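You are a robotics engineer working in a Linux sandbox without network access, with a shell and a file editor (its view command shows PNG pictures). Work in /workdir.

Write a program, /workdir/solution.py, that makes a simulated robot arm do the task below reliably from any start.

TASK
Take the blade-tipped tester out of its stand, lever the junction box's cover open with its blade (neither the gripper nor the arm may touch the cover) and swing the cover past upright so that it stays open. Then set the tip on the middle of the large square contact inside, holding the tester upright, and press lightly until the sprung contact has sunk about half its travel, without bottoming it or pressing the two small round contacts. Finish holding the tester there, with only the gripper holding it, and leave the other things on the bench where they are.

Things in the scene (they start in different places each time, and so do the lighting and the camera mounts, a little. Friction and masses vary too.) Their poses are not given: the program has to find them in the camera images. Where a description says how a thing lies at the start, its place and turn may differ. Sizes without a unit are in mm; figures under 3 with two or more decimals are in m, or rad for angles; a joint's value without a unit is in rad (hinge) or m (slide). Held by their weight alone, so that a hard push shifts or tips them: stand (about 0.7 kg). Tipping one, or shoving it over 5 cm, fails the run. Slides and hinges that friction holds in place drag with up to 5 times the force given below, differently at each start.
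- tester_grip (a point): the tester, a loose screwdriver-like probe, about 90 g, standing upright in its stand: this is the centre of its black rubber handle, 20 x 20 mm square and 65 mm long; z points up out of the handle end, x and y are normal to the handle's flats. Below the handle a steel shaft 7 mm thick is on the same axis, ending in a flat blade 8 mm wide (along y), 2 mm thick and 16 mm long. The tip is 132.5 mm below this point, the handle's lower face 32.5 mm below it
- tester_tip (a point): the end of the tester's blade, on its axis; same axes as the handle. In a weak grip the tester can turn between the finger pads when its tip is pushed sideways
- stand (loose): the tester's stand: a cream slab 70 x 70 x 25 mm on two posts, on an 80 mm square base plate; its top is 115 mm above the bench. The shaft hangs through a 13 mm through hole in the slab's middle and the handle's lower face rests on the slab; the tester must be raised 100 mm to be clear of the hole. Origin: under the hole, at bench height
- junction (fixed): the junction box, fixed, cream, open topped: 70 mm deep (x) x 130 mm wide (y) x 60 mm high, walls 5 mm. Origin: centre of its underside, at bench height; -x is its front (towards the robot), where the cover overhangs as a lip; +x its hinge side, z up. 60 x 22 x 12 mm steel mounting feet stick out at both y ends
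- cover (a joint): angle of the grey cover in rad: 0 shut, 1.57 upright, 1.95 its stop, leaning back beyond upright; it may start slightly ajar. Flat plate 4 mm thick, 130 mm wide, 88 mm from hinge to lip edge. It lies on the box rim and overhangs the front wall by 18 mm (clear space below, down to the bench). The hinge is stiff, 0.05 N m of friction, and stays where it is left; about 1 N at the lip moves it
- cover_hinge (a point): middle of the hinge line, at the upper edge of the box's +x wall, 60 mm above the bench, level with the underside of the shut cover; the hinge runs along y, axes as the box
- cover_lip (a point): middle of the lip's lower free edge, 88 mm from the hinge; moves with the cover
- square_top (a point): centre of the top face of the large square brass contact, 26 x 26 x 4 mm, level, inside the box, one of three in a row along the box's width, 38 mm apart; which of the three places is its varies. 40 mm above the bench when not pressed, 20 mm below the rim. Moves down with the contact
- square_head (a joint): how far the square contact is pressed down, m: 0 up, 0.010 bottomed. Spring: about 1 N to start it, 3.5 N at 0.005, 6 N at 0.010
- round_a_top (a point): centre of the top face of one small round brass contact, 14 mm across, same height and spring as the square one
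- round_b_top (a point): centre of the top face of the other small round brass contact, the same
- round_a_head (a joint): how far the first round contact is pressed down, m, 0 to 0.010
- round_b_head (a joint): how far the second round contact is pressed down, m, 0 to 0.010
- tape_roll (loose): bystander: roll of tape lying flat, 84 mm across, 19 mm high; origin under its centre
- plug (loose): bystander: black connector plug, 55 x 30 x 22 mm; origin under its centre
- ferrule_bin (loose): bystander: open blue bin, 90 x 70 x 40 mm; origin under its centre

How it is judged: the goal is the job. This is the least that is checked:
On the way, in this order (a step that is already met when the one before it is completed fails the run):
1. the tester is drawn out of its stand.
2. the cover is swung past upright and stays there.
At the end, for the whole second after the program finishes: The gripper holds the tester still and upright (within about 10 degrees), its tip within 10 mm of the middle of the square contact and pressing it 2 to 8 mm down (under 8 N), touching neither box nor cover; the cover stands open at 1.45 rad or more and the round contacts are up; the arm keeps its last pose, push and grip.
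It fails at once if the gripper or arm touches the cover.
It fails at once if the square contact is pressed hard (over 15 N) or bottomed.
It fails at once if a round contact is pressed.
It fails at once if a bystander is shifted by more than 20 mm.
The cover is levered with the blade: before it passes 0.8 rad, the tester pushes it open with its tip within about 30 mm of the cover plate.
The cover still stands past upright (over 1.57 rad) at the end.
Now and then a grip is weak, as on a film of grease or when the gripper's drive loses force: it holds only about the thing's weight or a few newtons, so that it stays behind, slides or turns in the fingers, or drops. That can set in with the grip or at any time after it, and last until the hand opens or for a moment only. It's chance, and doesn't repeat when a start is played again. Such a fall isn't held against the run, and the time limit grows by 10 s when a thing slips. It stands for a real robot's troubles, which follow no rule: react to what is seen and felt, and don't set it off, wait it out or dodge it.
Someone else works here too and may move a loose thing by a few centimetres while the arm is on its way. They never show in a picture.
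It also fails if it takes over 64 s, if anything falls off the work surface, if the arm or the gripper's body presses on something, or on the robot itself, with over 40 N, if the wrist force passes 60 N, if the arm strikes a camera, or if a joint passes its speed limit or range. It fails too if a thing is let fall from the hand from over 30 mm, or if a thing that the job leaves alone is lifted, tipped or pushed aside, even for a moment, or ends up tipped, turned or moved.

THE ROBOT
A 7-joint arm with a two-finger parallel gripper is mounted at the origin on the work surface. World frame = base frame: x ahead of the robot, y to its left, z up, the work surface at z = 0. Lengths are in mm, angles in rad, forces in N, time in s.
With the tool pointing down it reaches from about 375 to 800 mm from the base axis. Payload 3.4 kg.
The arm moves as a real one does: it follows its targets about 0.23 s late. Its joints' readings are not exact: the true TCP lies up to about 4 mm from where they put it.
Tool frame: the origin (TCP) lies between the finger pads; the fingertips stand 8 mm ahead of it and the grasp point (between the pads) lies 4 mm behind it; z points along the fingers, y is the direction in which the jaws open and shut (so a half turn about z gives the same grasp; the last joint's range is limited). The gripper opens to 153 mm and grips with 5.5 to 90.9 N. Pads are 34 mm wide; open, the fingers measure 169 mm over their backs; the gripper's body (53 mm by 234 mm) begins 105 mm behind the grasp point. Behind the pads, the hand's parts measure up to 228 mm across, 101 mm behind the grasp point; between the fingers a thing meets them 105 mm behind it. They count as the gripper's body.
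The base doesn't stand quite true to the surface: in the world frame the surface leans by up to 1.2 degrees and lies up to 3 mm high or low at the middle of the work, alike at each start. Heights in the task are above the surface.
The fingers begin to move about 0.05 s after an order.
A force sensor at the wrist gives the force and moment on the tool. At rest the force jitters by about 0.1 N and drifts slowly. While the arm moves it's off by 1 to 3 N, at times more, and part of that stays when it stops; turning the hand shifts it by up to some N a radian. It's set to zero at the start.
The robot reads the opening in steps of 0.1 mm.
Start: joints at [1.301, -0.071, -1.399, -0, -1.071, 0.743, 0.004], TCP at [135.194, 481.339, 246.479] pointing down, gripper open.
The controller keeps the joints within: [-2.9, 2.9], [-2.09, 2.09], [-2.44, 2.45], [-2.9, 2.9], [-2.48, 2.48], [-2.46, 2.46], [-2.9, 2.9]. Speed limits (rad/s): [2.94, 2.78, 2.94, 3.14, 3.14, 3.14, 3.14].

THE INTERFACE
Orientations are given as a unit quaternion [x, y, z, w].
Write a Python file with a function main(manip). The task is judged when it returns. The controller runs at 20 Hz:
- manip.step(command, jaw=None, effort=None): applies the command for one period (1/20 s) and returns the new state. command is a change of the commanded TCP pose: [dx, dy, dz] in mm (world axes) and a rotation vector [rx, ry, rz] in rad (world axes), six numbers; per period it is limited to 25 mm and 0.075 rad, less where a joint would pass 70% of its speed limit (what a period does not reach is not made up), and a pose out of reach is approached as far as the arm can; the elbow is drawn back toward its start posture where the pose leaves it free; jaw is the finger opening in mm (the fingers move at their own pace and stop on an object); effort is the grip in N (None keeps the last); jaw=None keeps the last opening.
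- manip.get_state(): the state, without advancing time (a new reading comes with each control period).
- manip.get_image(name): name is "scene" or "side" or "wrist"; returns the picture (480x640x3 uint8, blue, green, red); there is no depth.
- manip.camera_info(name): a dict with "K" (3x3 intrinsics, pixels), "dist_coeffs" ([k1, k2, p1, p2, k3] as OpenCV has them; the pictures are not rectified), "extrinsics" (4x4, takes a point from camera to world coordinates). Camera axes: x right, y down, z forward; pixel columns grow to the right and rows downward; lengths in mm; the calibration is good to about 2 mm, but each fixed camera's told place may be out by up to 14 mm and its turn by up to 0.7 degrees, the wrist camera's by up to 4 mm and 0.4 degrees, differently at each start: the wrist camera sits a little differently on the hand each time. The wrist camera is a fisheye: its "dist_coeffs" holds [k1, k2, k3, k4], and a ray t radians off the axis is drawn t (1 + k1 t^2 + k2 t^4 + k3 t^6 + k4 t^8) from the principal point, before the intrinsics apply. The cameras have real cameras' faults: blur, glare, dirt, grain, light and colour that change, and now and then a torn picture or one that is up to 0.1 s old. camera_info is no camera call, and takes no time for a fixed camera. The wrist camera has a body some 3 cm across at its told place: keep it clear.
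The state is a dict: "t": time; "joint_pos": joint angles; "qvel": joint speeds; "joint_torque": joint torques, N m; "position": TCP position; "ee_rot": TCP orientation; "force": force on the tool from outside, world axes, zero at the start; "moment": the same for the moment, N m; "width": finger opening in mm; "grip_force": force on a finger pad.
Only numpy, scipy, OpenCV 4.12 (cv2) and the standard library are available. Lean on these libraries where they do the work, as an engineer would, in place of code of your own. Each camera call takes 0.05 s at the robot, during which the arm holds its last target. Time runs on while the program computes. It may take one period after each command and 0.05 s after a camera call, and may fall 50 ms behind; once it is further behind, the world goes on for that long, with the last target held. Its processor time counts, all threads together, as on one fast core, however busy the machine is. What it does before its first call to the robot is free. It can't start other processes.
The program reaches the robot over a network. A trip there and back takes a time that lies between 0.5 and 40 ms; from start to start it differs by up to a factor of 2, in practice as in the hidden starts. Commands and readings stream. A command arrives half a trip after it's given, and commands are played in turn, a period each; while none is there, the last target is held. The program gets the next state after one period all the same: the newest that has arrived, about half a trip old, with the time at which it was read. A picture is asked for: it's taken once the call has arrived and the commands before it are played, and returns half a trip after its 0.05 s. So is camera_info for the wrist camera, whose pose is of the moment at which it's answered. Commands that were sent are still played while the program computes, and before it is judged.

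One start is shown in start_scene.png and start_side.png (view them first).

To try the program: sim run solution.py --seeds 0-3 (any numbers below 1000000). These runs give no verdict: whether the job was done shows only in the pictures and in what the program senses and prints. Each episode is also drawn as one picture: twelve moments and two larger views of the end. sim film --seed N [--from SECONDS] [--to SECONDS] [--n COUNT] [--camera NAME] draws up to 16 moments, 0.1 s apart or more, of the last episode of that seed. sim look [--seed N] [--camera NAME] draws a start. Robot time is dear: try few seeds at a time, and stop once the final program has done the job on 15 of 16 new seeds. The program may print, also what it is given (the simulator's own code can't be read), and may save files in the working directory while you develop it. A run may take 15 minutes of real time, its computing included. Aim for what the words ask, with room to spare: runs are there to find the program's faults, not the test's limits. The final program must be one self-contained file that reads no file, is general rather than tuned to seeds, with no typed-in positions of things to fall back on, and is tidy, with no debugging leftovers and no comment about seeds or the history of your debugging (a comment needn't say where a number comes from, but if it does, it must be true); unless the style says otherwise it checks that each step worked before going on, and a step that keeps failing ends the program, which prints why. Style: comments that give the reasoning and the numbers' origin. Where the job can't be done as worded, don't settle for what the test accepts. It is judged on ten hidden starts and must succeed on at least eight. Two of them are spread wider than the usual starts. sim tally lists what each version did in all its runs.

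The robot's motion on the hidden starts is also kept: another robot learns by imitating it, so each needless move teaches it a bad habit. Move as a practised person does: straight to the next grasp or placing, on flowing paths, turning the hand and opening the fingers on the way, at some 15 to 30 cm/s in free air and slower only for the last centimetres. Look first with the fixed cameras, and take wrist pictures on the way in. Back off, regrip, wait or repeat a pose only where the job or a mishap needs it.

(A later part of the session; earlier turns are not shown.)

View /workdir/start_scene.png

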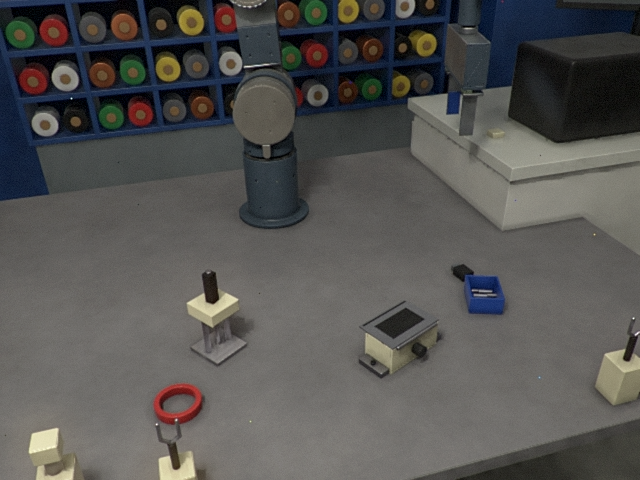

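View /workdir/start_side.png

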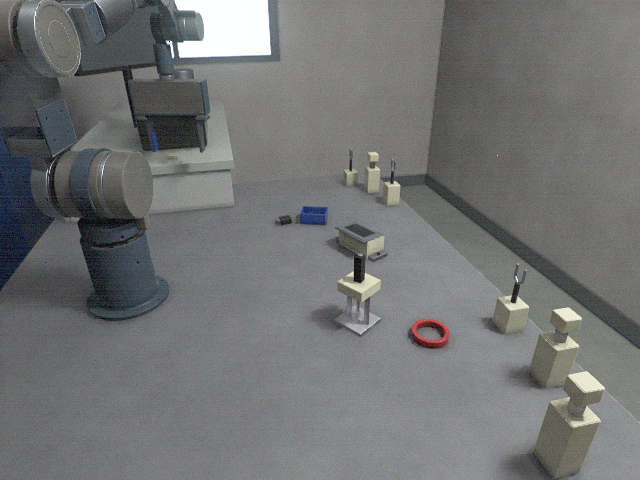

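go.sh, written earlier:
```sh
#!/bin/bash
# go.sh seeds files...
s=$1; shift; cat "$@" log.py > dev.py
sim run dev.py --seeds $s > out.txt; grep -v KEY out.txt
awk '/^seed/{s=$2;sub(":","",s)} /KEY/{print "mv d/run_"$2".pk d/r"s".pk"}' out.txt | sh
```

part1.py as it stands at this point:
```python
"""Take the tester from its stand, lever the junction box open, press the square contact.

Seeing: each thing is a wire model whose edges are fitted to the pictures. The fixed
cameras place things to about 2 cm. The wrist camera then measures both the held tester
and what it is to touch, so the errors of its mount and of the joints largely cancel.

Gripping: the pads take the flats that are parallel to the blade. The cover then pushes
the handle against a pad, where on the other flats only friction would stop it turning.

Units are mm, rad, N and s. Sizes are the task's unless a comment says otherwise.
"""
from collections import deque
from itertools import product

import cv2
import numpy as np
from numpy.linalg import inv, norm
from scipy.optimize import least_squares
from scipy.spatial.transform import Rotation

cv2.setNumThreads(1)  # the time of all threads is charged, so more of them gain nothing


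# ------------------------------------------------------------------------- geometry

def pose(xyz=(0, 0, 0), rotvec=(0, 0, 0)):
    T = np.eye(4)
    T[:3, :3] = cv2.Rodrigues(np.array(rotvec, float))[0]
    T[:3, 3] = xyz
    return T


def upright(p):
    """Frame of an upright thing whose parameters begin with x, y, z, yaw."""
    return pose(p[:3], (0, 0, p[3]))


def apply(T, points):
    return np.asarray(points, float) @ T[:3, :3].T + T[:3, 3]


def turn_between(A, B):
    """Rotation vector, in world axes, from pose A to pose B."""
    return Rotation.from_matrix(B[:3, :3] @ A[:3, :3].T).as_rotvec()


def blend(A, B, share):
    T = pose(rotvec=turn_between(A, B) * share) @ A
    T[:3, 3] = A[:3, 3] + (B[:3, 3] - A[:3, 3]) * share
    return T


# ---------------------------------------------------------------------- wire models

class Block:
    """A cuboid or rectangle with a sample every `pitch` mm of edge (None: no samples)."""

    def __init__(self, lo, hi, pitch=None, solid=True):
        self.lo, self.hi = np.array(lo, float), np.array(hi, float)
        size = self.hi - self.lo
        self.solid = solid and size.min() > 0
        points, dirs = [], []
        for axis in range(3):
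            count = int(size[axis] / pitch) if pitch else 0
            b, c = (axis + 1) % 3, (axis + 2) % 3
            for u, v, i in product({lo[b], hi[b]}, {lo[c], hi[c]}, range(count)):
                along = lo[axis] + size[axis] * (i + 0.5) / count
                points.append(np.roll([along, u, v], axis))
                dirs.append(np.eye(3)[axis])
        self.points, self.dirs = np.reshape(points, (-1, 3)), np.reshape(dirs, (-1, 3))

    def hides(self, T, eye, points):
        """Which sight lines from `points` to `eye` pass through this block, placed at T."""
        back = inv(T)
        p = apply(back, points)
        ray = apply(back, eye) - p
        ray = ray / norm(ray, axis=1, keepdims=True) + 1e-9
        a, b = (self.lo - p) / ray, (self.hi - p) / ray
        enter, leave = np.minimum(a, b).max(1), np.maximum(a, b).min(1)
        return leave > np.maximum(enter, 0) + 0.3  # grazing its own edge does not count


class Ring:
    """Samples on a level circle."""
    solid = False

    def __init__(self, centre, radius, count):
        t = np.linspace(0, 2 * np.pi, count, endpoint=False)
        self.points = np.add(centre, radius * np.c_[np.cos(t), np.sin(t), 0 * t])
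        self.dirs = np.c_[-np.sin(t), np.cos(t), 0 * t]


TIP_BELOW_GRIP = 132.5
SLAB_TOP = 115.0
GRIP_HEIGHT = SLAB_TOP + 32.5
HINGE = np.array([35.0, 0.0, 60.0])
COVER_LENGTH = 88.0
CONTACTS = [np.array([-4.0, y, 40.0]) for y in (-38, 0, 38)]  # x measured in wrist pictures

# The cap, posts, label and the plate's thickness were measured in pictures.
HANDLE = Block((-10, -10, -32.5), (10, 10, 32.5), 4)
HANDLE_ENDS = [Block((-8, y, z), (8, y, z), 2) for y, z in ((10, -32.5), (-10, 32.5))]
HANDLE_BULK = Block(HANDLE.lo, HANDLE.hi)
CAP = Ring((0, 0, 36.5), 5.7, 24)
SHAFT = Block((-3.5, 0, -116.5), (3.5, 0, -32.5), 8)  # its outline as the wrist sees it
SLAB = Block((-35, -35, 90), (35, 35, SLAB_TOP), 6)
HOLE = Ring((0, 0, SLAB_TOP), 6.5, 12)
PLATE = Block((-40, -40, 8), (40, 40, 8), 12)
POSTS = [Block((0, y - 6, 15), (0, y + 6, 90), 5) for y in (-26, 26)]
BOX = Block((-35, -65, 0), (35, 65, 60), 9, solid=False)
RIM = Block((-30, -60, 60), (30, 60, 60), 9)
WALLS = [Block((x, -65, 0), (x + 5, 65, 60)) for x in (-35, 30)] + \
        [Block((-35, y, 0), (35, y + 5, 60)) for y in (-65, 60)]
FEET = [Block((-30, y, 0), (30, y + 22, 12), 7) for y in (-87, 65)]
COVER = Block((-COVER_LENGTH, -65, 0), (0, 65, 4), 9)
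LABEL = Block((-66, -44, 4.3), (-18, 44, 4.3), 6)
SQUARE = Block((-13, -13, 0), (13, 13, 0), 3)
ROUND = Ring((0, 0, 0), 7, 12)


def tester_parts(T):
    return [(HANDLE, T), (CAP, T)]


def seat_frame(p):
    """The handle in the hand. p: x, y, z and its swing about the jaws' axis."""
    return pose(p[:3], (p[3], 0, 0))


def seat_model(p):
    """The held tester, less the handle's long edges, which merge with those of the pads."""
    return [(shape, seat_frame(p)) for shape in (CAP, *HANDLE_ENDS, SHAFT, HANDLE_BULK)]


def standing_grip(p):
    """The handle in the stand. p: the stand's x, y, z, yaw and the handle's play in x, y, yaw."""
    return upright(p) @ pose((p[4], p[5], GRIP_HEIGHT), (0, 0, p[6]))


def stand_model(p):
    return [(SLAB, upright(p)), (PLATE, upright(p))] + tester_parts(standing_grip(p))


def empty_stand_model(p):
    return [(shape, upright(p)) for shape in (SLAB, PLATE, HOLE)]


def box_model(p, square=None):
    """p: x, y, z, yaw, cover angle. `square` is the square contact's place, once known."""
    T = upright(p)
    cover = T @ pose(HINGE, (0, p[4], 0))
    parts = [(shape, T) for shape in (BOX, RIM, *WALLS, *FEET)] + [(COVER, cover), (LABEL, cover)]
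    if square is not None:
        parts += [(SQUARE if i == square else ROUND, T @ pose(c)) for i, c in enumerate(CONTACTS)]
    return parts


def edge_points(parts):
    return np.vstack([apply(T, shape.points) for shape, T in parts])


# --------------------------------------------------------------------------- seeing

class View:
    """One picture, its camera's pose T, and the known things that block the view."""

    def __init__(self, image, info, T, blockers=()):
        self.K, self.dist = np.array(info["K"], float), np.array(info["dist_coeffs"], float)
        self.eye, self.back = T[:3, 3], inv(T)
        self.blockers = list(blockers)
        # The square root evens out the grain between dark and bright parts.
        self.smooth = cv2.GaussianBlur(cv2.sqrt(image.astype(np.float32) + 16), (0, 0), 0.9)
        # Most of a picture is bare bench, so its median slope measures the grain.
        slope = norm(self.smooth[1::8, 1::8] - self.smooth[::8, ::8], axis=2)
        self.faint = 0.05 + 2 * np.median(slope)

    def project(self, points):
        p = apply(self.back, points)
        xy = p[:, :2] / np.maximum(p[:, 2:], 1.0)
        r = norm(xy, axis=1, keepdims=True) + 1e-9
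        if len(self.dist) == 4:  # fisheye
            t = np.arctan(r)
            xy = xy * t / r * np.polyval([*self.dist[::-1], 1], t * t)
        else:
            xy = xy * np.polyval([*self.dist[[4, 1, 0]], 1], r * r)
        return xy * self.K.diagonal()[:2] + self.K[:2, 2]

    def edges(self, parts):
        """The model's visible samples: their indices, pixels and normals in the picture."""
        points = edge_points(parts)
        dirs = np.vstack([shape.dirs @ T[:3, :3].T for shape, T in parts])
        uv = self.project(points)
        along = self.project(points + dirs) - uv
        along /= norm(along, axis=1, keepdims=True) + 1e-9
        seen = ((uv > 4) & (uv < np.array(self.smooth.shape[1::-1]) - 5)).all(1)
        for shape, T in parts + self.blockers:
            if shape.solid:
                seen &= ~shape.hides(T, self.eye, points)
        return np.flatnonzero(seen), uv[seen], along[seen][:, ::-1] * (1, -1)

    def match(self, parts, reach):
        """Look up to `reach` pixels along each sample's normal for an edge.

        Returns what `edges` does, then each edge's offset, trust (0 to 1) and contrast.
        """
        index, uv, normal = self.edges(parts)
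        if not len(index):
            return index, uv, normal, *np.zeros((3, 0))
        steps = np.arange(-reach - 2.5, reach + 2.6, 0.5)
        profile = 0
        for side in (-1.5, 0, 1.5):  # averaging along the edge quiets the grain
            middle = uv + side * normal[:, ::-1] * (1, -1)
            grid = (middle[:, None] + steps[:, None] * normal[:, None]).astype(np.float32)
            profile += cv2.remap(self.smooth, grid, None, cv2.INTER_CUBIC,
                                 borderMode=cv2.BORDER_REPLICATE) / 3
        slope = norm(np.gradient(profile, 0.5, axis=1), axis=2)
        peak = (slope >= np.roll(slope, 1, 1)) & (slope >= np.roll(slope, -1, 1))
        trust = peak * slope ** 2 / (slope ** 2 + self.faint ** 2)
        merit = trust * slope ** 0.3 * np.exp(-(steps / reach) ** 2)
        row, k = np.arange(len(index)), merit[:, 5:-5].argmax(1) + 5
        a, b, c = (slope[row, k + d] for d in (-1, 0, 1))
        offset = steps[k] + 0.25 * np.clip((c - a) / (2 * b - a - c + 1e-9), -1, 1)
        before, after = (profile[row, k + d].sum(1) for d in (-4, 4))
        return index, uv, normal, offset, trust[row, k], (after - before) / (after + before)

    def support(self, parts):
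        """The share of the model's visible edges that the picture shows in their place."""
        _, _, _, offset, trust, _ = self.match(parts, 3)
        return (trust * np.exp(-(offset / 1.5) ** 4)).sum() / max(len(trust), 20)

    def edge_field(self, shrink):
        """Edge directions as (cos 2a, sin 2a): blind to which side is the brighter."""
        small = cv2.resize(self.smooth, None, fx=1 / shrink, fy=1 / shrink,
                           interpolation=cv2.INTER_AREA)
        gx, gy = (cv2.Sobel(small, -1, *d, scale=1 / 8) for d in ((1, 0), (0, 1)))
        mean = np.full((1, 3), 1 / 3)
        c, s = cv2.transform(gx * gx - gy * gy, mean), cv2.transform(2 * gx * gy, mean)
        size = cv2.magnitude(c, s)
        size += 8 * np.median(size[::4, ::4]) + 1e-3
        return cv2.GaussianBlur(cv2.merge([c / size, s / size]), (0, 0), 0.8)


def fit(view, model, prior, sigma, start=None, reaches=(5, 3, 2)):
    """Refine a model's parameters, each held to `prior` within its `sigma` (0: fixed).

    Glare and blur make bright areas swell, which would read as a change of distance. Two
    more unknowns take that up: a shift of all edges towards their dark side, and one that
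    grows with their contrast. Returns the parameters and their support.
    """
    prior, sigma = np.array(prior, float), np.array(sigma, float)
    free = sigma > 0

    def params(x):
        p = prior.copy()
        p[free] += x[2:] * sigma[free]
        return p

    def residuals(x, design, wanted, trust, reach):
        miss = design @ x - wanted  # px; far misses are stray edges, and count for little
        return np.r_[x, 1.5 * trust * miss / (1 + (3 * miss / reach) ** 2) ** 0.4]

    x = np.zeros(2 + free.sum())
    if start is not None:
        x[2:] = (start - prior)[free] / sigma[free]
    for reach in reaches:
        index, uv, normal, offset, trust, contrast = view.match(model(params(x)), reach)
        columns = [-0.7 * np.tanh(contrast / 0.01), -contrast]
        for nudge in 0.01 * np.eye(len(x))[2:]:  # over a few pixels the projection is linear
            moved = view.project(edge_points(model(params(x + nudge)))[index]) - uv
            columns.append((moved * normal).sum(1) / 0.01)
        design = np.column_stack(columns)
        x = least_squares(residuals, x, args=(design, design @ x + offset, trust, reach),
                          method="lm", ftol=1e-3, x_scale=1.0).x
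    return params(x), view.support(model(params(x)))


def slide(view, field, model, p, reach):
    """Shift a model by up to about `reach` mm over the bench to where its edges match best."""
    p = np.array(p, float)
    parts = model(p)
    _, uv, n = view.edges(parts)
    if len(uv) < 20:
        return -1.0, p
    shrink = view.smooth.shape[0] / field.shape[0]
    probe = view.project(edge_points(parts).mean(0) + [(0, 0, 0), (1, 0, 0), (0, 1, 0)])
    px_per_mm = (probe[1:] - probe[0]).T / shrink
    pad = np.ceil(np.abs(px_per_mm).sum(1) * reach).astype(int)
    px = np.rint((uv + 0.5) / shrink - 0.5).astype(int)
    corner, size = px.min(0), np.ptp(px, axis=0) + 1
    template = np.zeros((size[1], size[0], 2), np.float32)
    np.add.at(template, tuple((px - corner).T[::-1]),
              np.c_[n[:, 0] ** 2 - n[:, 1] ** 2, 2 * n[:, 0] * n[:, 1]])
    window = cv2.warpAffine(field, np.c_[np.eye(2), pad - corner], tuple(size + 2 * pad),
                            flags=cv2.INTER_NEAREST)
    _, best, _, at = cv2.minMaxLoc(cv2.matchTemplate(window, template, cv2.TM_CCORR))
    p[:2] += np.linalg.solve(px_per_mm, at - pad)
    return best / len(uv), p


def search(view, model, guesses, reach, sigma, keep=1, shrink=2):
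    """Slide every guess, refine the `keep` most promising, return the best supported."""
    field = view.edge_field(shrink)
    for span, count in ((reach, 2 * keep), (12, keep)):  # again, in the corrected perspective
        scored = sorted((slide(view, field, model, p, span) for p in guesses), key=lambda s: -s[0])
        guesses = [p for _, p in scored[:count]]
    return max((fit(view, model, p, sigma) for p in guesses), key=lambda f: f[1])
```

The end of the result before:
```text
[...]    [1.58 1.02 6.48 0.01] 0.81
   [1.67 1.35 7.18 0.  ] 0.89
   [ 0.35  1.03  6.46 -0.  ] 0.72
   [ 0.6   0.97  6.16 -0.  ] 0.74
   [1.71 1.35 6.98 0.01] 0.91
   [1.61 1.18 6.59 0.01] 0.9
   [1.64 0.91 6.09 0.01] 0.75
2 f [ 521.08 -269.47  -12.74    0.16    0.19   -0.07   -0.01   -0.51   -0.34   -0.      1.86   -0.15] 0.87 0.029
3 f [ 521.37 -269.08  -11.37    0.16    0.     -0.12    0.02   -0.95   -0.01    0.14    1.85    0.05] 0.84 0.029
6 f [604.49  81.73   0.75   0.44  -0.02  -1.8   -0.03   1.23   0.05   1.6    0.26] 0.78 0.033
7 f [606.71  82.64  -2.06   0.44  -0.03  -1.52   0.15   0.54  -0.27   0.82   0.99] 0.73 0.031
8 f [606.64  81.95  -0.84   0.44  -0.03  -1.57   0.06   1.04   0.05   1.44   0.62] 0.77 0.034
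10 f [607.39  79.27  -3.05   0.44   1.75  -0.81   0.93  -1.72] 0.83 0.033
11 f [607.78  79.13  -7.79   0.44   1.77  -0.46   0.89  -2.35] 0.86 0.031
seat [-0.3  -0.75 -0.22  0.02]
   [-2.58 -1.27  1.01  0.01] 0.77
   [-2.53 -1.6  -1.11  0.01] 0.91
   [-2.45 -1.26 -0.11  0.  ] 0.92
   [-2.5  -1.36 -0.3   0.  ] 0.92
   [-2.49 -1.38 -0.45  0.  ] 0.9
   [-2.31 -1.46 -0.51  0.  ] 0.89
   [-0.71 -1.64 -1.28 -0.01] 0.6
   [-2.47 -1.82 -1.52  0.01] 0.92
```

```bash
cd /workdir; python3 - <<'E'
s=open('part1.py').read()
s=s.replace('''def upright(p):
    """Frame of an upright thing whose parameters begin with x, y, z, yaw."""
    return pose(p[:3], (0, 0, p[3]))''','''BENCH_LEAN = (0.018, 0, 0)  # alike at each start; measured on the stand in wrist pictures


def upright(p):
    """Frame of a thing square to the bench, whose parameters begin with x, y, z, yaw."""
    return pose(p[:3], BENCH_LEAN) @ pose(rotvec=(0, 0, p[3]))''')
s=s.replace("PLATE = Block((-40, -40, 8), (40, 40, 8), 12)","PLATE = Block((-40, -40, 6), (40, 40, 6), 12)")
s=s.replace("LABEL = Block((-66, -44, 4.3), (-18, 44, 4.3), 6)","LABEL = Block((-66, -45, 4.3), (-19, 45, 4.3), 6)")
s=s.replace('''def tester_parts(T):
    return [(HANDLE, T), (CAP, T)]


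''','').replace('''    return [(SLAB, upright(p)), (PLATE, upright(p))] + tester_parts(standing_grip(p))''','''    stand, grip = upright(p), standing_grip(p)
    return [(SLAB, stand), (PLATE, stand), (HANDLE, grip), (CAP, grip)]''')
open('part1.py','w').write(s)
E
cat > part2.py <<'E'

# --------------------------------------------------------------------------- moving

class Failure(Exception):
    """The job cannot go on."""


class Mishap(Exception):
    """A step went wrong and can be tried again."""


class WeakGrip(Mishap):
    """The grip has lost force, or the tester has moved in it."""


PERIOD = 0.05
TRAVEL = 280.0     # mm/s in free air
TURN_RATE = 1.1    # rad/s; the controller allows 1.5
GRIP = 70.0        # N; times some 25 mm of pad, twice the moment the stiffest hinge needs
KNOCK = 14.0       # N; levering takes up to 8, and the sensor errs by up to 3
# The hand frame is the tool frame relabelled to match an upright tester:
# x along the jaws' travel, y towards the camera, z up.
TOOL_TO_HAND = np.array([[0, -1, 0, 0], [-1, 0, 0, 0], [0, 0, -1, 0], [0, 0, 0, 1.0]])


class Robot:
    """The arm and its cameras.

    The pose sent is the mean of the last few goals. That ramps the speed and rounds the
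    corners, so one move flows into the next unless `settle` is called between them.
    """

    def __init__(self, manip):
        self.manip = manip
        self.cameras = {name: manip.camera_info(name) for name in ("scene", "side", "wrist")}
        self.state = manip.get_state()
        self.mount = inv(self.hand) @ self.cameras["wrist"]["extrinsics"]
        self.sent = self.hand
        self.goals = deque([self.sent] * 5, maxlen=5)
        self.jaw = None
        self.watch_grip = False
        self.force_limit = KNOCK

    @property
    def hand(self):
        rotvec = Rotation.from_quat(self.state["ee_rot"]).as_rotvec()
        return pose(self.state["position"], rotvec) @ TOOL_TO_HAND

    @property
    def goal(self):
        return self.goals[-1]

    @property
    def grip_firm(self):
        """Full force, on the flats of the 20 mm handle."""
        return self.state["grip_force"] > 0.7 * GRIP and abs(self.state["width"] - 20) < 1.5

    def step(self, goal=None):
        self.goals.append(self.goal if goal is None else goal)
        goals = np.array(self.goals)
        T = pose(goals[:, :3, 3].mean(0), Rotation.from_matrix(goals[:, :3, :3]).mean().as_rotvec())
        shift, turn = T[:3, 3] - self.sent[:3, 3], turn_between(self.sent, T)
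        share = 1 / max(1, norm(shift) / 24, norm(turn) / 0.07)  # inside the controller's limits
        self.state = self.manip.step(np.r_[shift, turn] * share, jaw=self.jaw, effort=GRIP)
        self.sent = blend(self.sent, T, share)
        force = norm(self.state["force"])
        if force > self.force_limit:
            self.force_limit = force + KNOCK  # leaves room to back out of the contact
            self.halt()
            raise Mishap(f"met {force:.0f} N of resistance")
        if force < KNOCK / 2:
            self.force_limit = KNOCK
        if self.watch_grip and not self.grip_firm:
            self.halt()
            raise WeakGrip("the grip gave way")

    def halt(self):
        """Drop the part of the path that the lagging arm has yet to follow."""
        self.goals.extend([self.hand] * self.goals.maxlen)

    def move(self, goal, speed=TRAVEL, until=lambda: False):
        """Lead the hand straight to `goal`. True if `until` cut the move short."""
        start = self.goal
        time = max(norm(goal[:3, 3] - start[:3, 3]) / speed,
                   norm(turn_between(start, goal)) / TURN_RATE)
        for share in np.linspace(0, 1, int(np.ceil(time / PERIOD)) + 1)[1:]:
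            self.step(blend(start, goal, share))
            if until():
                return True
        return False

    def sweep(self, goal):
        """A long move, bowed outwards where a straight one would pass too near the base."""
        start = self.goal
        middle = (start[:3, 3] + goal[:3, 3]) / 2 * (1, 1, 0)
        bow = middle * max(0, 400 / norm(middle) - 1)  # the reach begins at 375 mm
        length = np.hypot(norm(goal[:3, 3] - start[:3, 3]), 2.3 * norm(bow))
        time = max(length / TRAVEL, norm(turn_between(start, goal)) / TURN_RATE)
        for share in np.linspace(0, 1, int(np.ceil(time / PERIOD)) + 1)[1:]:
            self.step(pose(bow * 4 * share * (1 - share)) @ blend(start, goal, share))

    def settle(self, within=1.5):
        """Let the arm come to `within` mm of its goal, or to rest just beside it."""
        for count in range(60):
            before = self.hand[:3, 3]
            gap = norm(self.goal[:3, 3] - before)
            if gap < within:
                return
            self.step()
            if count >= 8 and norm(self.hand[:3, 3] - before) < 0.1:
                if gap < 2.5:
                    return
                if count % 15 == 14:  # the controller has dropped part of a move: send it again
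                    self.sent = self.hand
        raise Mishap("the arm cannot reach its goal")

    def set_jaw(self, opening):
        """Move the fingers and wait until they are there or have closed on something."""
        self.jaw, self.watch_grip = opening, False
        for count in range(20):
            before = self.state["width"]
            self.step()
            if count >= 2 and abs(self.state["width"] - before) < 0.5:
                return

    def resting_force(self, periods=4):
        """The mean upward force on the tool."""
        total = 0.0
        for _ in range(periods):
            self.step()
            total += self.state["force"][2]
        return total / periods

    def fixed_view(self, name):
        info = self.cameras[name]
        return View(self.manip.get_image(name), info, np.array(info["extrinsics"]))

    def wrist_view(self):
        """A wrist picture, and the hand's pose in the middle of the call."""
        before = self.hand
        image = self.manip.get_image("wrist")
        self.state = self.manip.get_state()
        hand = blend(before, self.hand, 0.5)
        half = self.state["width"] / 2
        # The fingers and the body, as much of them as the pictures show.
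        gripper = [Block((half, -18, -9), (half + 12, 18, 110)),
                   Block((-half - 12, -18, -9), (-half, 18, 110)),
                   Block((-117, -23, 109), (117, 23, 170))]
        return View(image, self.cameras["wrist"], hand @ self.mount,
                    [(part, hand) for part in gripper]), hand

E
cat > part3.py <<'E'

# -------------------------------------------------------------------------- the job

SEEN = 0.42         # least support for a fit; true fits reach 0.6 to 0.9
GRASP_DEPTH = 8.0   # TCP below the handle's centre: 48 mm of pad on it, tips 16 mm off the slab
SWING_TO = 1.80     # cover angle: well past upright, and 11 mm at the blade short of its stop
STAYS_OPEN = 1.65   # upright, and a margin for the camera's error
HALF_TRAVEL = 3.5   # N on the contact at 5 mm
SPRING_RATE = 0.5   # N/mm
TO_TIP = pose((0, 0, -TIP_BELOW_GRIP))


def nearest_half_turn(yaw, wanted):
    return wanted + (yaw - wanted + np.pi / 2) % np.pi - np.pi / 2


def last_joint(tip):
    """Roughly the last joint's angle with the tester's tip at this pose, camera on its +y side.

    The arm's plane runs through the wrist, which lies some 600 mm up the tester's axis.
    """
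    wrist = apply(tip, (0, 0, 600))
    return np.arctan2(wrist[1], wrist[0]) - np.arctan2(-tip[0, 1], tip[1, 1]) - np.pi / 2


def half_turn_for(tips):
    """0 or pi: the turn of the hand that keeps the last joint within 2.7 of its 2.9 rad."""
    return next((turn for turn in (0, np.pi)
                 if all(abs(last_joint(tip) + turn) < 2.7 for tip in tips)), None)


class Job:
    def __init__(self, manip):
        self.robot = Robot(manip)
        self.stand = self.box = None   # parameters of stand_model and box_model
        self.seat = None               # those of seat_model, while the tester is held
        self.square = None             # which contact is the square one
        self.turn_at_stand = self.turn_at_box = 0

    # Poses

    @property
    def tip(self):
        return self.robot.hand @ seat_frame(self.seat) @ TO_TIP

    def holding(self, tip, turn):
        """The hand's pose that puts the tester's tip at `tip`."""
        return tip @ pose(rotvec=(0, 0, turn)) @ inv(seat_frame(self.seat) @ TO_TIP)

    def grasp_pose(self, above=0.0):
        return standing_grip(self.stand) @ pose((0, 0, above - GRASP_DEPTH),
                                                (0, 0, self.turn_at_stand))

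    def over_hole(self, height):
        return self.holding(upright(self.stand) @ pose((0, 0, SLAB_TOP + height)),
                            self.turn_at_stand)

    def over_contact(self, height):
        return self.holding(upright(self.box) @ pose(CONTACTS[self.square] + (0, 0, height)),
                            self.turn_at_box)

    def lever_tip(self, angle, clearance=0.0):
        """The tip's pose when the blade holds the cover at `angle`, or `clearance` short of it.

        At first the lip rides on the sloping blade. Its distance from the tip shrinks from
        15 to 12 mm: were it to grow, the lip would catch on the shaft's shoulder at 16 mm.
        Once the cover is the steeper of the two, the tip pushes on its underside, and the
        tester turns with it, to end upright.
        """
        # More slope lifts better, but near the base the elbow cannot fold far enough for it.
        slope = np.interp(norm(self.box[:2]), (480, 620), (0.47, 0.58))
        tilt = min(slope, SWING_TO - angle)
        overlap = np.interp(angle, (0, 0.6), (15, 12))
        on_blade = overlap if angle < np.pi / 2 - tilt else 0
        touch = apply(pose(HINGE, (0, angle, 0)), (overlap - on_blade - COVER_LENGTH, 0, 0))
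        half_blade = 1.0
        return (upright(self.box) @ pose(touch, (0, -tilt, 0))
                @ pose((-half_blade - clearance, 0, -on_blade)))

    def levering(self, angle, clearance=0.0):
        return self.holding(self.lever_tip(angle, clearance), self.turn_at_box)

    # Looking

    def survey(self):
        """Find stand and box anywhere in reach ahead of the arm, with the fixed cameras."""
        scene, side = self.robot.fixed_view("scene"), self.robot.fixed_view("side")
        tiles = list(product(range(400, 721, 160), range(-400, 401, 160)))

        def find(name, model, yaws, rest, sigma):
            guesses = [(x, y, 0, yaw, *rest) for x, y in tiles for yaw in np.radians(yaws)]
            p, support = search(scene, model, guesses, 85, sigma, keep=3)
            if support < SEEN:
                raise Mishap(f"the scene camera does not show the {name}")
            q, support = search(side, model, [p], 50, sigma, shrink=1)
            return (p + q) / 2 if support > SEEN else p  # the two cameras err independently

        self.stand = find("stand", stand_model, (-30, 0, 30), (0, 0, 0), (20, 20, 0, 0.3, 0, 0, 0))
        side.blockers = stand_model(self.stand)
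        self.box = find("box", box_model, range(-45, 46, 15), (0.04,), (20, 20, 0, 0.3, 0.1))

        # The outline repeats every quarter turn. The blade is in line with the two posts.
        def posts_seen(yaw):
            def model(p):
                return stand_model(p) + [(post, upright([*p[:3], yaw])) for post in POSTS]
            return sum(slide(view, view.edge_field(1), model, self.stand, 30)[0]
                       for view in (scene, side))

        yaw = max((self.stand[3], self.stand[3] + np.pi / 2), key=posts_seen)
        self.stand[3] = nearest_half_turn(yaw, 0)

        # If one way round suits the whole job, the hand need not turn about in mid-air.
        at_stand, at_box = [upright(self.stand)], [self.lever_tip(0), upright(self.box)]
        both = half_turn_for(at_stand + at_box)
        self.turn_at_stand = half_turn_for(at_stand) if both is None else both
        self.turn_at_box = (half_turn_for(at_box) or 0) if both is None else both

    def look_at_stand(self, view, model=stand_model):
        """The stand is loose and may have been moved, so it is sought afresh each time."""
        prior = np.r_[self.stand[:4], 0, 0, 0]
        guesses = [prior + (0, 0, 0, turn, 0, 0, 0) for turn in (0, -0.25, 0.25)]
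        p, support = search(view, model, guesses, 70, (10, 10, 8, 0.2, 1.5, 1.5, 0.1))
        LOG('stand', p, support, view, model(p))
        if support > SEEN:
            self.stand = p
        return support > SEEN

    def look_in_hand(self, view, hand):
        """Measure the tester's seat in the fingers (None if it is gone). True if it has moved."""
        def model(p):
            return [(shape, hand @ T) for shape, T in seat_model(p)]

        def cap_row(p):
            return view.project(apply(hand @ seat_frame(p), CAP.points))[:, 1].mean()

        gripper, view.blockers = view.blockers, view.blockers[2:]  # fingers hide none of it
        sigma = (3, 2, 8, 0.02)
        p, support = fit(view, model, self.seat, sigma, reaches=(12, 6, 3, 2))
        # The cap moves by about a pixel for each mm that the handle slides.
        moved = support < SEEN or abs(cap_row(p) - cap_row(self.seat)) > 3
        LOG('seat %.1f' % (cap_row(p) - cap_row(self.seat)), p, support, view, model(p))
        if moved:
            starts = [self.seat + (0, 0, slid, 0) for slid in range(-40, 21, 10)]
            p, support = max((fit(view, model, self.seat, (1, 3, 25, 0.15), start, (12, 6, 3, 2))
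                              for start in starts), key=lambda f: f[1])
            LOG('reseat', p, support, view, model(p))
            self.seat = p if support > SEEN and self.robot.state["width"] > 15 else None
        else:
            self.seat[0] = p[0]  # the jaws centre the handle; the rest is best known from the stand
        view.blockers = gripper
        if self.seat is not None:
            view.blockers += [(part, hand @ seat_frame(self.seat)) for part in TESTER_BULK]
        return moved

    def look_holding(self):
        """A wrist picture, in which the tester is first seen to sit as it did."""
        seat = self.seat
        for _ in range(2):  # one picture may be torn
            self.seat = seat
            view, hand = self.robot.wrist_view()
            if not self.look_in_hand(view, hand):
                return view
        self.robot.halt()
        raise WeakGrip("the tester slid in the fingers")

    def look_at_box(self, angles):
        """Measure the box, its cover being near one of `angles`. Returns the picture."""
        for _ in range(3):
            view = self.look_holding()
            guesses = [np.r_[self.box[:4], angle] for angle in angles]
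            p, support = search(view, box_model, guesses, 35, (10, 10, 4, 0.1, 0.1),
                                keep=min(2, len(guesses)))
            LOG('box', p, support, view, box_model(p))
            if support > SEEN:
                self.box = np.r_[p[:4], max(p[4], 0)]
                return view
        raise Mishap("the wrist camera does not show the box")

    def find_square(self, view):
        """Of the three places, only one shows the square's outline."""
        support = [fit(view, lambda p: [(SQUARE, upright(self.box) @ pose(p))], place,
                       (1, 1, 0), reaches=(3, 2))[1] for place in CONTACTS]
        LOG('square', np.array(support), 0)
        _, second, best = np.sort(support)
        if best < SEEN or best < second + 0.15:
            raise Mishap("cannot tell which contact is the square one")
        self.square = int(np.argmax(support))

    # Steps

    def take_tester(self):
        robot = self.robot
        robot.jaw = 100  # clears the handle even if it stands 35 mm from where it was seen
        if norm((inv(self.grasp_pose()) @ robot.hand)[:2, 3]) > 20:
            robot.sweep(self.grasp_pose(above=125))
            for above in (80, 60):  # the fingertips pass the handle's top at 53
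                robot.move(self.grasp_pose(above), 150)
                self.look_at_stand(robot.wrist_view()[0])
        for _ in range(4):
            robot.move(self.grasp_pose(), 150)
            robot.jaw = 60
            robot.settle()
            seen = self.look_at_stand(robot.wrist_view()[0])
            off = inv(self.grasp_pose()) @ robot.goal
            # The shaft has 3 mm of play in the hole; the pads have 7 to spare on each side.
            if seen and (np.abs(off[:3, 3]) < (2.5, 4, 5)).all() and abs(off[1, 0]) < 0.1:
                break
        else:
            raise Mishap("cannot line the fingers up with the handle")
        robot.set_jaw(0)
        self.seat = np.r_[(inv(robot.hand) @ standing_grip(self.stand))[:3, 3], 0]
        robot.watch_grip = True
        # Checked while the shaft is still in the hole, where a slip costs least.
        start = robot.goal
        robot.move(start @ pose((0, 0, 135)), 200)
        self.look_holding()
        robot.settle(within=32)  # by then the tip has risen the 100 mm that free it
        # The box stands on the same bench, whose height the stand has just shown.
        self.box[2] -= apply(inv(upright(self.stand)), self.box[:3])[2]

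    def carry(self, goal, height):
        """Go to `goal`, the tip staying `height` above the bench for the first half of the way."""
        middle = blend(self.robot.goal, goal, 0.5)
        tip = (middle @ seat_frame(self.seat) @ TO_TIP)[2, 3] - self.box[2]
        self.robot.move(pose((0, 0, max(0, height - tip))) @ middle)
        self.robot.move(goal)

    def open_cover(self):
        robot = self.robot
        # 35 mm short of the lip is more than the fixed cameras can be out.
        self.carry(pose((0, 0, 40)) @ self.levering(self.box[4], clearance=35), SLAB_TOP + 20)
        robot.settle(within=3)
        self.look_at_box([self.box[4]] if self.box[4] < 0.2 else np.arange(0, 2, 0.15))
        start = self.box[4]
        robot.move(self.levering(start, clearance=18), 150)
        robot.move(self.levering(start), 70)
        try:
            for angle in np.linspace(start, SWING_TO, int(abs(SWING_TO - start) / 0.06) + 2):
                robot.step(self.levering(angle))  # 0.06 rad a period: 9 cm/s at the blade
            robot.settle(within=2.5)
        finally:  # where the cover should now be, should the swing have been cut short
            x, _, z = apply(inv(upright(self.box)), self.tip[:3, 3]) - HINGE
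            self.box[4] = max(start, np.arctan2(z, -x))
        view = self.look_at_box([start, 0.5, 0.9, 1.2, 1.5, SWING_TO - 0.05])
        if self.box[4] < STAYS_OPEN:
            raise Mishap(f"the cover stayed at {self.box[4]:.2f} rad")
        self.find_square(view)

    def press_contact(self):
        robot = self.robot
        if self.square is None or norm(self.tip[:2, 3] - self.box[:2]) > 100:
            # From here the fingers hide none of the three contacts.
            lookout = upright(self.box) @ pose((-15, -30 * np.cos(self.turn_at_box), 125))
            self.carry(self.holding(lookout, self.turn_at_box), 170)
            robot.settle(within=3)
            self.find_square(self.look_at_box([self.box[4]]))
        robot.move(self.over_contact(50), 180)  # 30 mm above the rim
        robot.move(self.over_contact(10), 120)  # twice the camera's error in depth
        robot.settle(within=1)
        view = self.look_holding()
        p, support = fit(view, lambda p: box_model(p, self.square), self.box, (3, 3, 2, 0.02, 0.05))
        LOG('hover', p, support, view, box_model(p, self.square))
        if support > SEEN:
            self.box = p
        zero = robot.resting_force()  # the sensor's offset changes with every fast move

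        def height():
            return (inv(self.over_contact(0)) @ robot.hand)[2, 3]

        def load():
            return robot.state["force"][2] - zero

        push = 0.0
        for _ in range(6):
            if push < 0.8:  # less than the 1 N that starts the spring: not touching yet
                # At this speed the arm's lag carries it on by less than half the travel.
                robot.move(self.over_contact(min(height(), 7)), 30)
                if not robot.move(self.over_contact(-12), 10, until=lambda: load() > 1.3):
                    self.look_holding()
                    raise Mishap("felt no contact under the tip")
                push = load()
                LOG('touch', np.array([height(), push]), 0)
            sink = np.clip((HALF_TRAVEL - push) / SPRING_RATE, -4, 4)
            robot.move(self.over_contact(height() - sink), 10)
            robot.settle(within=0.3)
            self.look_holding()
            push = robot.resting_force() - zero
            LOG('push', np.array([height(), push]), 0)
            if abs(push - HALF_TRAVEL) < 0.5:
                print(f"done: pressing with {push:.1f} N, cover at {self.box[4]:.2f} rad")
                return
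        raise Mishap("the push on the contact does not settle")

    # Mishaps

    def back_off(self):
        """Take the tip out from under the cover or out of the box, and above both."""
        robot, box = self.robot, upright(self.box)
        x, y, z = apply(inv(box), self.tip[:3, 3])
        if abs(x) < 110 and abs(y) < 100:
            if self.square is None or z > 70:
                away = self.tip[:3, 0] * -np.sign(self.tip[:3, 0] @ box[:3, 0])
                robot.move(pose(20 * away * (1, 1, 0)) @ robot.goal, 120)
            robot.move(pose((0, 0, max(0, 100 - z))) @ robot.goal, 180)

    def put_back(self):
        """Stand the tester in its hole and let go: only opening the hand renews a grip."""
        robot = self.robot
        x, y, z = apply(inv(upright(self.stand)), self.tip[:3, 3])
        if np.hypot(x, y) > 8 or z > SLAB_TOP - 5:
            self.carry(self.over_hole(45), 170)
            for height in (15, 6):  # it may slide on, so look again on the way down
                robot.settle()
                view, hand = robot.wrist_view()
                self.look_in_hand(view, hand)
                if self.seat is None:
                    raise WeakGrip("the tester fell")
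                if not self.look_at_stand(view, empty_stand_model):
                    raise WeakGrip("the wrist camera does not show the stand")
                robot.move(self.over_hole(height), 100)
            robot.move(self.over_hole(-25), 40)
        robot.move(self.over_hole(-97), 120)  # the handle ends 3 mm above the slab
        robot.settle()
        robot.set_jaw(40)
        self.seat = None

    def run(self):
        weak, troubles = False, []
        while len(troubles) < 6:
            try:
                if self.box is None:
                    self.survey()
                if troubles and self.seat is not None:
                    self.back_off()
                    if weak:
                        self.put_back()
                weak = False
                if self.seat is None:
                    self.take_tester()
                if self.box[4] < STAYS_OPEN:
                    self.open_cover()
                return self.press_contact()
            except Mishap as mishap:
                print(f"{self.robot.state['t']:.1f} s: {mishap}")
                troubles.append(str(mishap))
                if isinstance(mishap, WeakGrip):
                    weak, self.robot.watch_grip = True, False
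        raise Failure("too many mishaps: " + "; ".join(troubles))


def main(manip):
    try:
        Job(manip).run()
    except Failure as failure:
        print("stopped:", failure)
E
python3 - <<'E'
s=open('part1.py').read()
s=s.replace("HANDLE_BULK = Block(HANDLE.lo, HANDLE.hi)\n","TESTER_BULK = [Block(HANDLE.lo - 1, HANDLE.hi + 1), Block((-5, -5, -TIP_BELOW_GRIP), (5, 5, 0))]\n")
s=s.replace("(CAP, *HANDLE_ENDS, SHAFT, HANDLE_BULK)","(CAP, *HANDLE_ENDS, SHAFT)").replace("(3.5, 0, -32.5), 8)  # its outline as the wrist sees it","(3.5, 0, -76), 8)  # what the wrist sees of its outline")
open('part1.py','w').write(s)
s=open('log.py').read()
s=s.replace("NOTES=[]\n","""NOTES=[]
_L=[]
def LOG(name,p,q,view=None,parts=None):
    print('  %.2f'%_L[0].m.get_state()['t'],name,p,'%.2f'%q)
    if view is not None: NOTES.append((len(_L[0].imgs)-1,name,np.array(p),q,view.edges(parts)[1]))
""").replace("L=_Log(m)","L=_Log(m); _L[:]=[L]; NOTES.clear()")
open('log.py','w').write(s)
E
cat > t4.py <<'E'
exec(open('part1.py').read()+open('part2.py').read()+open('part3.py').read())
import pickle,time
np.set_printoptions(precision=2,suppress=True,linewidth=200)
class M:
    def __init__(s,o): s.o=o
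    def camera_info(s,n): return s.o[n][0]
    def get_image(s,n): return s.o[n][1][1]
    def get_state(s): return s.o['s']
_s=search;_sl=slide
def search(*a,**k):
    r=_s(*a,**k);Q.append(r[1]);return r
def slide(*a):
    r=_sl(*a)
    if a[-1]==30:P.append(r[0]*100)
    return r
for i in range(20):
    Q=[];P=[];j=Job(M(pickle.load(open('d/s%d.pk'%i,'rb'))));t=time.process_time();j.survey()
    print(i,j.stand[:4],j.box,np.array(Q),np.array(P),j.turn_at_stand,j.turn_at_box,'%.2f'%(time.process_time()-t))
E
python3 t4.py
```

```text
0 [ 465.3  -259.77    0.     -0.5 ] [649.83 -38.17   0.    -0.44   0.05] [0.78 0.75 0.75 0.85] [44.23 59.28 40.67 47.81] 0 0 0.57
1 [ 537.78 -283.47    0.      0.13] [617.69  68.77   0.     0.44   0.01] [0.75 0.81 0.71 0.83] [54.6  48.02 52.08 45.66] 0 0 0.54
2 [ 603.43 -247.17    0.      0.15] [662.44  38.35   0.    -0.07   0.05] [0.73 0.8  0.84 0.82] [53.9  55.58 47.6  46.04] 0 0 0.59
3 [ 585.28 -171.28    0.      0.57] [620.76  79.     0.     0.15   0.03] [0.78 0.77 0.87 0.81] [54.22 53.46 50.96 49.23] 0 0 0.54
4 [ 403.58 -306.66    0.      0.66] [529.94   1.98   0.    -0.05   0.1 ] [0.79 0.69 0.83 0.79] [49.59 39.33 57.97 42.09] 3.141592653589793 3.141592653589793 0.64
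5 [ 485.17 -311.17    0.     -0.06] [548.32  73.41   0.     0.02   0.06] [0.78 0.86 0.72 0.8 ] [51.32 60.89 47.69 48.86] 0 0 0.62
6 [ 506.02 -134.96    0.      0.04] [472.83 134.83   0.     0.35  -0.  ] [0.84 0.8  0.78 0.9 ] [57.88 52.02 55.71 44.88] 0 0 0.57
7 [ 454.65 -227.43    0.      0.11] [511.62 147.88   0.    -0.15   0.05] [0.8  0.78 0.85 0.89] [56.42 52.75 51.86 47.3 ] 0 0 0.55
8 [ 518.96 -163.71    0.     -0.36] [620.74 179.48   0.     0.12   0.04] [0.79 0.84 0.8  0.9 ] [54.47 51.07 50.24 42.11] 0 0 0.58
9 [ 475.91 -167.83    0.      0.13] [669.79  31.5    0.     0.02   0.06] [0.7  0.78 0.78 0.87] [49.3  53.23 43.55 48.  ] 0 0 0.52
10 [ 454.42 -232.64    0.     -0.28] [577.71   9.07   0.    -0.29   0.01] [0.79 0.91 0.88 0.85] [49.95 59.47 47.82 51.42] 0 0 0.52
11 [ 514.44 -199.94    0.      0.35] [518.19  54.19   0.     0.02   0.08] [0.76 0.86 0.84 0.89] [59.02 46.9  48.81 41.59] 0 0 0.54
12 [ 498.07 -180.91    0.      0.95] [437.75 211.51   0.     0.27   0.07] [0.66 0.79 0.8  0.83] [44.76 45.32 48.52 54.67] 3.141592653589793 3.141592653589793 0.53
13 [ 485.46 -325.23    0.      0.39] [650.68  18.44   0.    -0.22   0.09] [0.66 0.8  0.84 0.9 ] [51.   57.96 42.18 50.99] 0 0 0.51
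14 [ 437.41 -173.6     0.      0.32] [522.78 120.81   0.     0.5    0.08] [0.63 0.77 0.75 0.8 ] [47.21 51.33 38.68 45.45] 0 0 0.51
15 [ 447.5  -205.13    0.     -0.13] [544.13 133.48   0.    -0.33   0.06] [0.84 0.86 0.82 0.82] [52.98 55.49 49.76 41.25] 0 0 0.51
16 [ 579.34 -218.52    0.     -0.05] [655.36  85.81   0.     0.12   0.01] [0.79 0.79 0.83 0.83] [53.72 51.12 49.82 50.22] 0 0 0.54
17 [ 365.66 -297.77    0.     -0.3 ] [ 622.46 -119.51    0.     -0.37    0.04] [0.75 0.77 0.83 0.8 ] [54.31 55.18 45.88 46.92] 0 0 0.58
18 [ 471.2  -230.91    0.      0.16] [530.87  84.42   0.    -0.15   0.06] [0.72 0.78 0.77 0.82] [57.85 47.43 52.11 46.03] 0 0 0.60
19 [ 516.89 -178.08    0.     -0.35] [595.82 144.77   0.    -0.24   0.06] [0.84 0.92 0.9  0.84] [57.75 53.23 52.08 55.41] 0 0 0.58
```

```bash
cd /workdir; ./go.sh 0,4,12,14 part1.py part2.py part3.py
```

```text
seed 0: ran (20.9 s, 0.57 s of it while the program computed)
  peaks (forces smoothed over 0.04 s; joint_speed as a share of its limit): {'wrist_N': 6.18, 'joint_speed': 0.68}
  printed:
      4.10 stand [ 473.41 -252.69   -8.83   -0.52    1.      0.45    0.01] 0.60
      4.43 stand [ 473.86 -253.02  -10.54   -0.52    0.72    0.23   -0.  ] 0.66
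      5.77 stand [ 474.21 -253.25   -9.74   -0.53    0.91   -0.25   -0.02] 0.71
    6.3 s: the grip gave way
      7.41 stand [ 474.4  -253.23   -9.6    -0.52    1.91   -0.06    0.01] 0.65
      8.59 seat 0.0 [ 1.46 -0.08  7.61 -0.  ] 0.78
      10.57 seat -0.2 [ 1.33  0.6   9.41 -0.01] 0.89
      10.57 box [656.75 -37.53  -0.38  -0.43   0.05] 0.77
      13.21 seat -0.1 [ 1.55  0.11  7.69 -0.  ] 0.83
      13.26 box [656.3  -35.94  -2.55  -0.44   1.8 ] 0.62
      13.26 square [0.83 0.54 0.96] 0.00
    13.2 s: cannot tell which contact is the square one
      15.75 seat -0.2 [ 1.34  0.39  8.54 -0.01] 0.87
      15.75 box [656.48 -36.32  -5.86  -0.44   1.85] 0.62
      15.75 square [0.6  0.46 0.96] 0.00
      17.48 seat -0.1 [ 1.42  0.04  7.7  -0.  ] 0.88
      17.48 hover [657.45 -37.58  -5.62  -0.43   1.85] 0.71
      18.73 touch [1.6  1.36] 0.00
      19.37 seat -0.1 [ 1.47  0.03  7.71 -0.  ] 0.88
      19.57 push [-2.28  3.18] 0.00
    done: pressing with 3.2 N, cover at 1.85 rad
seed 4: ran (37.85 s, 0.48 s of it while the program computed)
  peaks (forces smoothed over 0.04 s; joint_speed as a share of its limit): {'wrist_N': 5.48, 'joint_speed': 0.67}
  printed:
      4.22 stand [ 413.64 -293.19  -18.72    0.67   -0.01   -0.22    0.02] 0.79
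      4.62 stand [ 413.87 -293.41  -15.98    0.67   -0.06   -0.22    0.01] 0.87
      5.91 stand [ 414.31 -293.97  -14.41    0.67   -0.25   -0.27    0.05] 0.82
      7.11 seat -0.4 [ 0.55 -0.46  7.09 -0.01] 0.88
      8.95 seat -0.3 [ 0.43  0.39  9.21 -0.01] 0.85
      8.95 box [541.79   5.28  -2.63  -0.04   0.01] 0.76
      12.99 seat -0.4 [ 0.36  0.79  9.9  -0.01] 0.86
      13.05 box [542.12   5.83   5.11  -0.03   1.77] 0.88
      13.05 square [0.61 0.97 0.59] 0.00
      14.65 seat -0.4 [ 0.39  0.66  9.69 -0.01] 0.92
      14.65 hover [541.02   5.89   3.78  -0.03   1.8 ] 0.69
      16.99 seat -0.4 [ 0.4   0.62  9.61 -0.01] 0.87
    17.0 s: felt no contact under the tip
      18.58 seat -0.4 [ 0.39  0.63  9.65 -0.01] 0.92
      18.58 hover [540.94   5.91   4.46  -0.03   1.79] 0.71
      20.93 seat -0.4 [ 0.41  0.57  9.46 -0.01] 0.87
    20.9 s: felt no contact under the tip
      22.52 seat -0.4 [ 0.4   0.62  9.62 -0.01] 0.92
      22.52 hover [540.97   5.95   4.76  -0.03   1.79] 0.73
      24.82 seat -0.4 [ 0.4   0.61  9.56 -0.01] 0.87
    24.8 s: felt no contact under the tip
      26.42 seat -0.4 [ 0.4   0.63  9.63 -0.01] 0.92
      26.42 hover [540.95   5.95   5.02  -0.03   1.79] 0.71
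      28.71 seat -0.4 [ 0.41  0.59  9.51 -0.01] 0.87
    28.7 s: felt no contact under the tip
      30.30 seat -0.4 [ 0.4   0.62  9.62 -0.01] 0.92
      30.30 hover [540.97   5.91   5.3   -0.03   1.79] 0.71
      32.60 seat -0.4 [ 0.41  0.6   9.55 -0.01] 0.88
    32.6 s: felt no contact under the tip
      34.19 seat -0.4 [ 0.4   0.62  9.63 -0.01] 0.92
      34.19 hover [540.96   5.89   5.65  -0.03   1.79] 0.71
      36.53 seat -0.4 [ 0.4   0.62  9.6  -0.01] 0.87
    36.5 s: felt no contact under the tip
    stopped: too many mishaps: felt no contact under the tip; felt no contact under the tip; felt no contact under the tip; felt no contact under the tip; felt no contact under the tip; felt no contact under the tip
seed 12: ran (19.68 s, 0.51 s of it while the program computed)
  peaks (forces smoothed over 0.04 s; joint_speed as a share of its limit): {'wrist_N': 8.47, 'joint_speed': 0.65}
  printed:
      3.73 stand [ 488.3  -182.08  -10.37    0.91    0.26    0.08    0.24] 0.77
      4.05 stand [ 488.02 -181.53  -10.31    0.92   -0.23    0.03    0.22] 0.87
      5.33 stand [ 488.92 -181.4    -6.2     0.92   -0.14   -0.07    0.25] 0.70
      6.45 seat -0.8 [ 0.08 -0.28  9.33 -0.  ] 0.78
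      10.03 seat -0.8 [-0.08  0.19 10.51 -0.01] 0.87
      10.03 box [432.33 206.41  -2.51   0.27   0.09] 0.80
      13.95 seat -0.8 [ 0.03  0.21 10.43 -0.01] 0.86
      14.02 box [427.81 205.24  -8.95   0.28   1.76] 0.76
      14.02 square [0.69 0.85 0.79] 0.00
    13.9 s: cannot tell which contact is the square one
      15.14 seat -0.9 [-0.04  0.44 10.99 -0.01] 0.89
      15.14 box [429.88 206.3   -7.27   0.28   1.78] 0.66
      15.20 square [0.43 0.86 0.69] 0.00
      16.62 seat -0.8 [ 0.02  0.17 10.5  -0.01] 0.89
      16.62 hover [429.33 205.63  -5.52   0.28   1.81] 0.72
      17.48 touch [4.31 1.33] 0.00
      18.16 seat -0.7 [ 0.03  0.15 10.41 -0.01] 0.87
      18.36 push [0.12 3.44] 0.00
    done: pressing with 3.4 N, cover at 1.81 rad
seed 14: ran (16.75 s, 0.6 s of it while the program computed)
  peaks (forces smoothed over 0.04 s; joint_speed as a share of its limit): {'wrist_N': 5.85, 'joint_speed': 0.66}
  printed:
      3.79 stand [ 436.8  -165.6   -13.      0.32   -0.16   -0.04   -0.04] 0.82
      4.12 stand [ 436.61 -163.76  -11.11    0.32   -0.59   -0.18   -0.07] 0.86
      5.36 stand [ 436.92 -164.08   -8.11    0.32    0.     -0.11   -0.03] 0.80
      6.49 seat -0.7 [ 1.41 -1.38  8.06 -0.01] 0.84
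      8.17 seat -0.6 [ 1.2  -0.7   9.68 -0.01] 0.77
      8.17 box [529.2  125.89  -2.42   0.48   0.08] 0.81
      10.79 seat -0.5 [ 1.42 -1.41  7.69  0.  ] 0.83
      10.85 box [528.3  123.08  -1.29   0.49   1.85] 0.79
      10.85 square [0.72 0.34 0.85] 0.00
    10.8 s: cannot tell which contact is the square one
      12.03 seat -0.6 [ 1.3  -1.18  8.6  -0.  ] 0.86
      12.03 box [528.32 123.73  -7.82   0.48   1.85] 0.74
      12.07 square [0.57 0.4  0.85] 0.00
      13.70 seat -0.6 [ 1.27 -1.1   8.89 -0.01] 0.86
      13.70 hover [529.35 122.19  -8.54   0.49   1.86] 0.70
      14.65 touch [4.86 1.56] 0.00
      15.22 seat -0.5 [ 1.28 -1.13  8.82 -0.01] 0.84
      15.43 push [1.19 3.52] 0.00
    done: pressing with 3.5 N, cover at 1.86 rad
seed 0 drawn, picture: /workdir/pics/film_26_0.png
seed 4 drawn, picture: /workdir/pics/film_26_4.png
seed 12 drawn, picture: /workdir/pics/film_26_12.png
seed 14 drawn, picture: /workdir/pics/film_26_14.png
4 run
```

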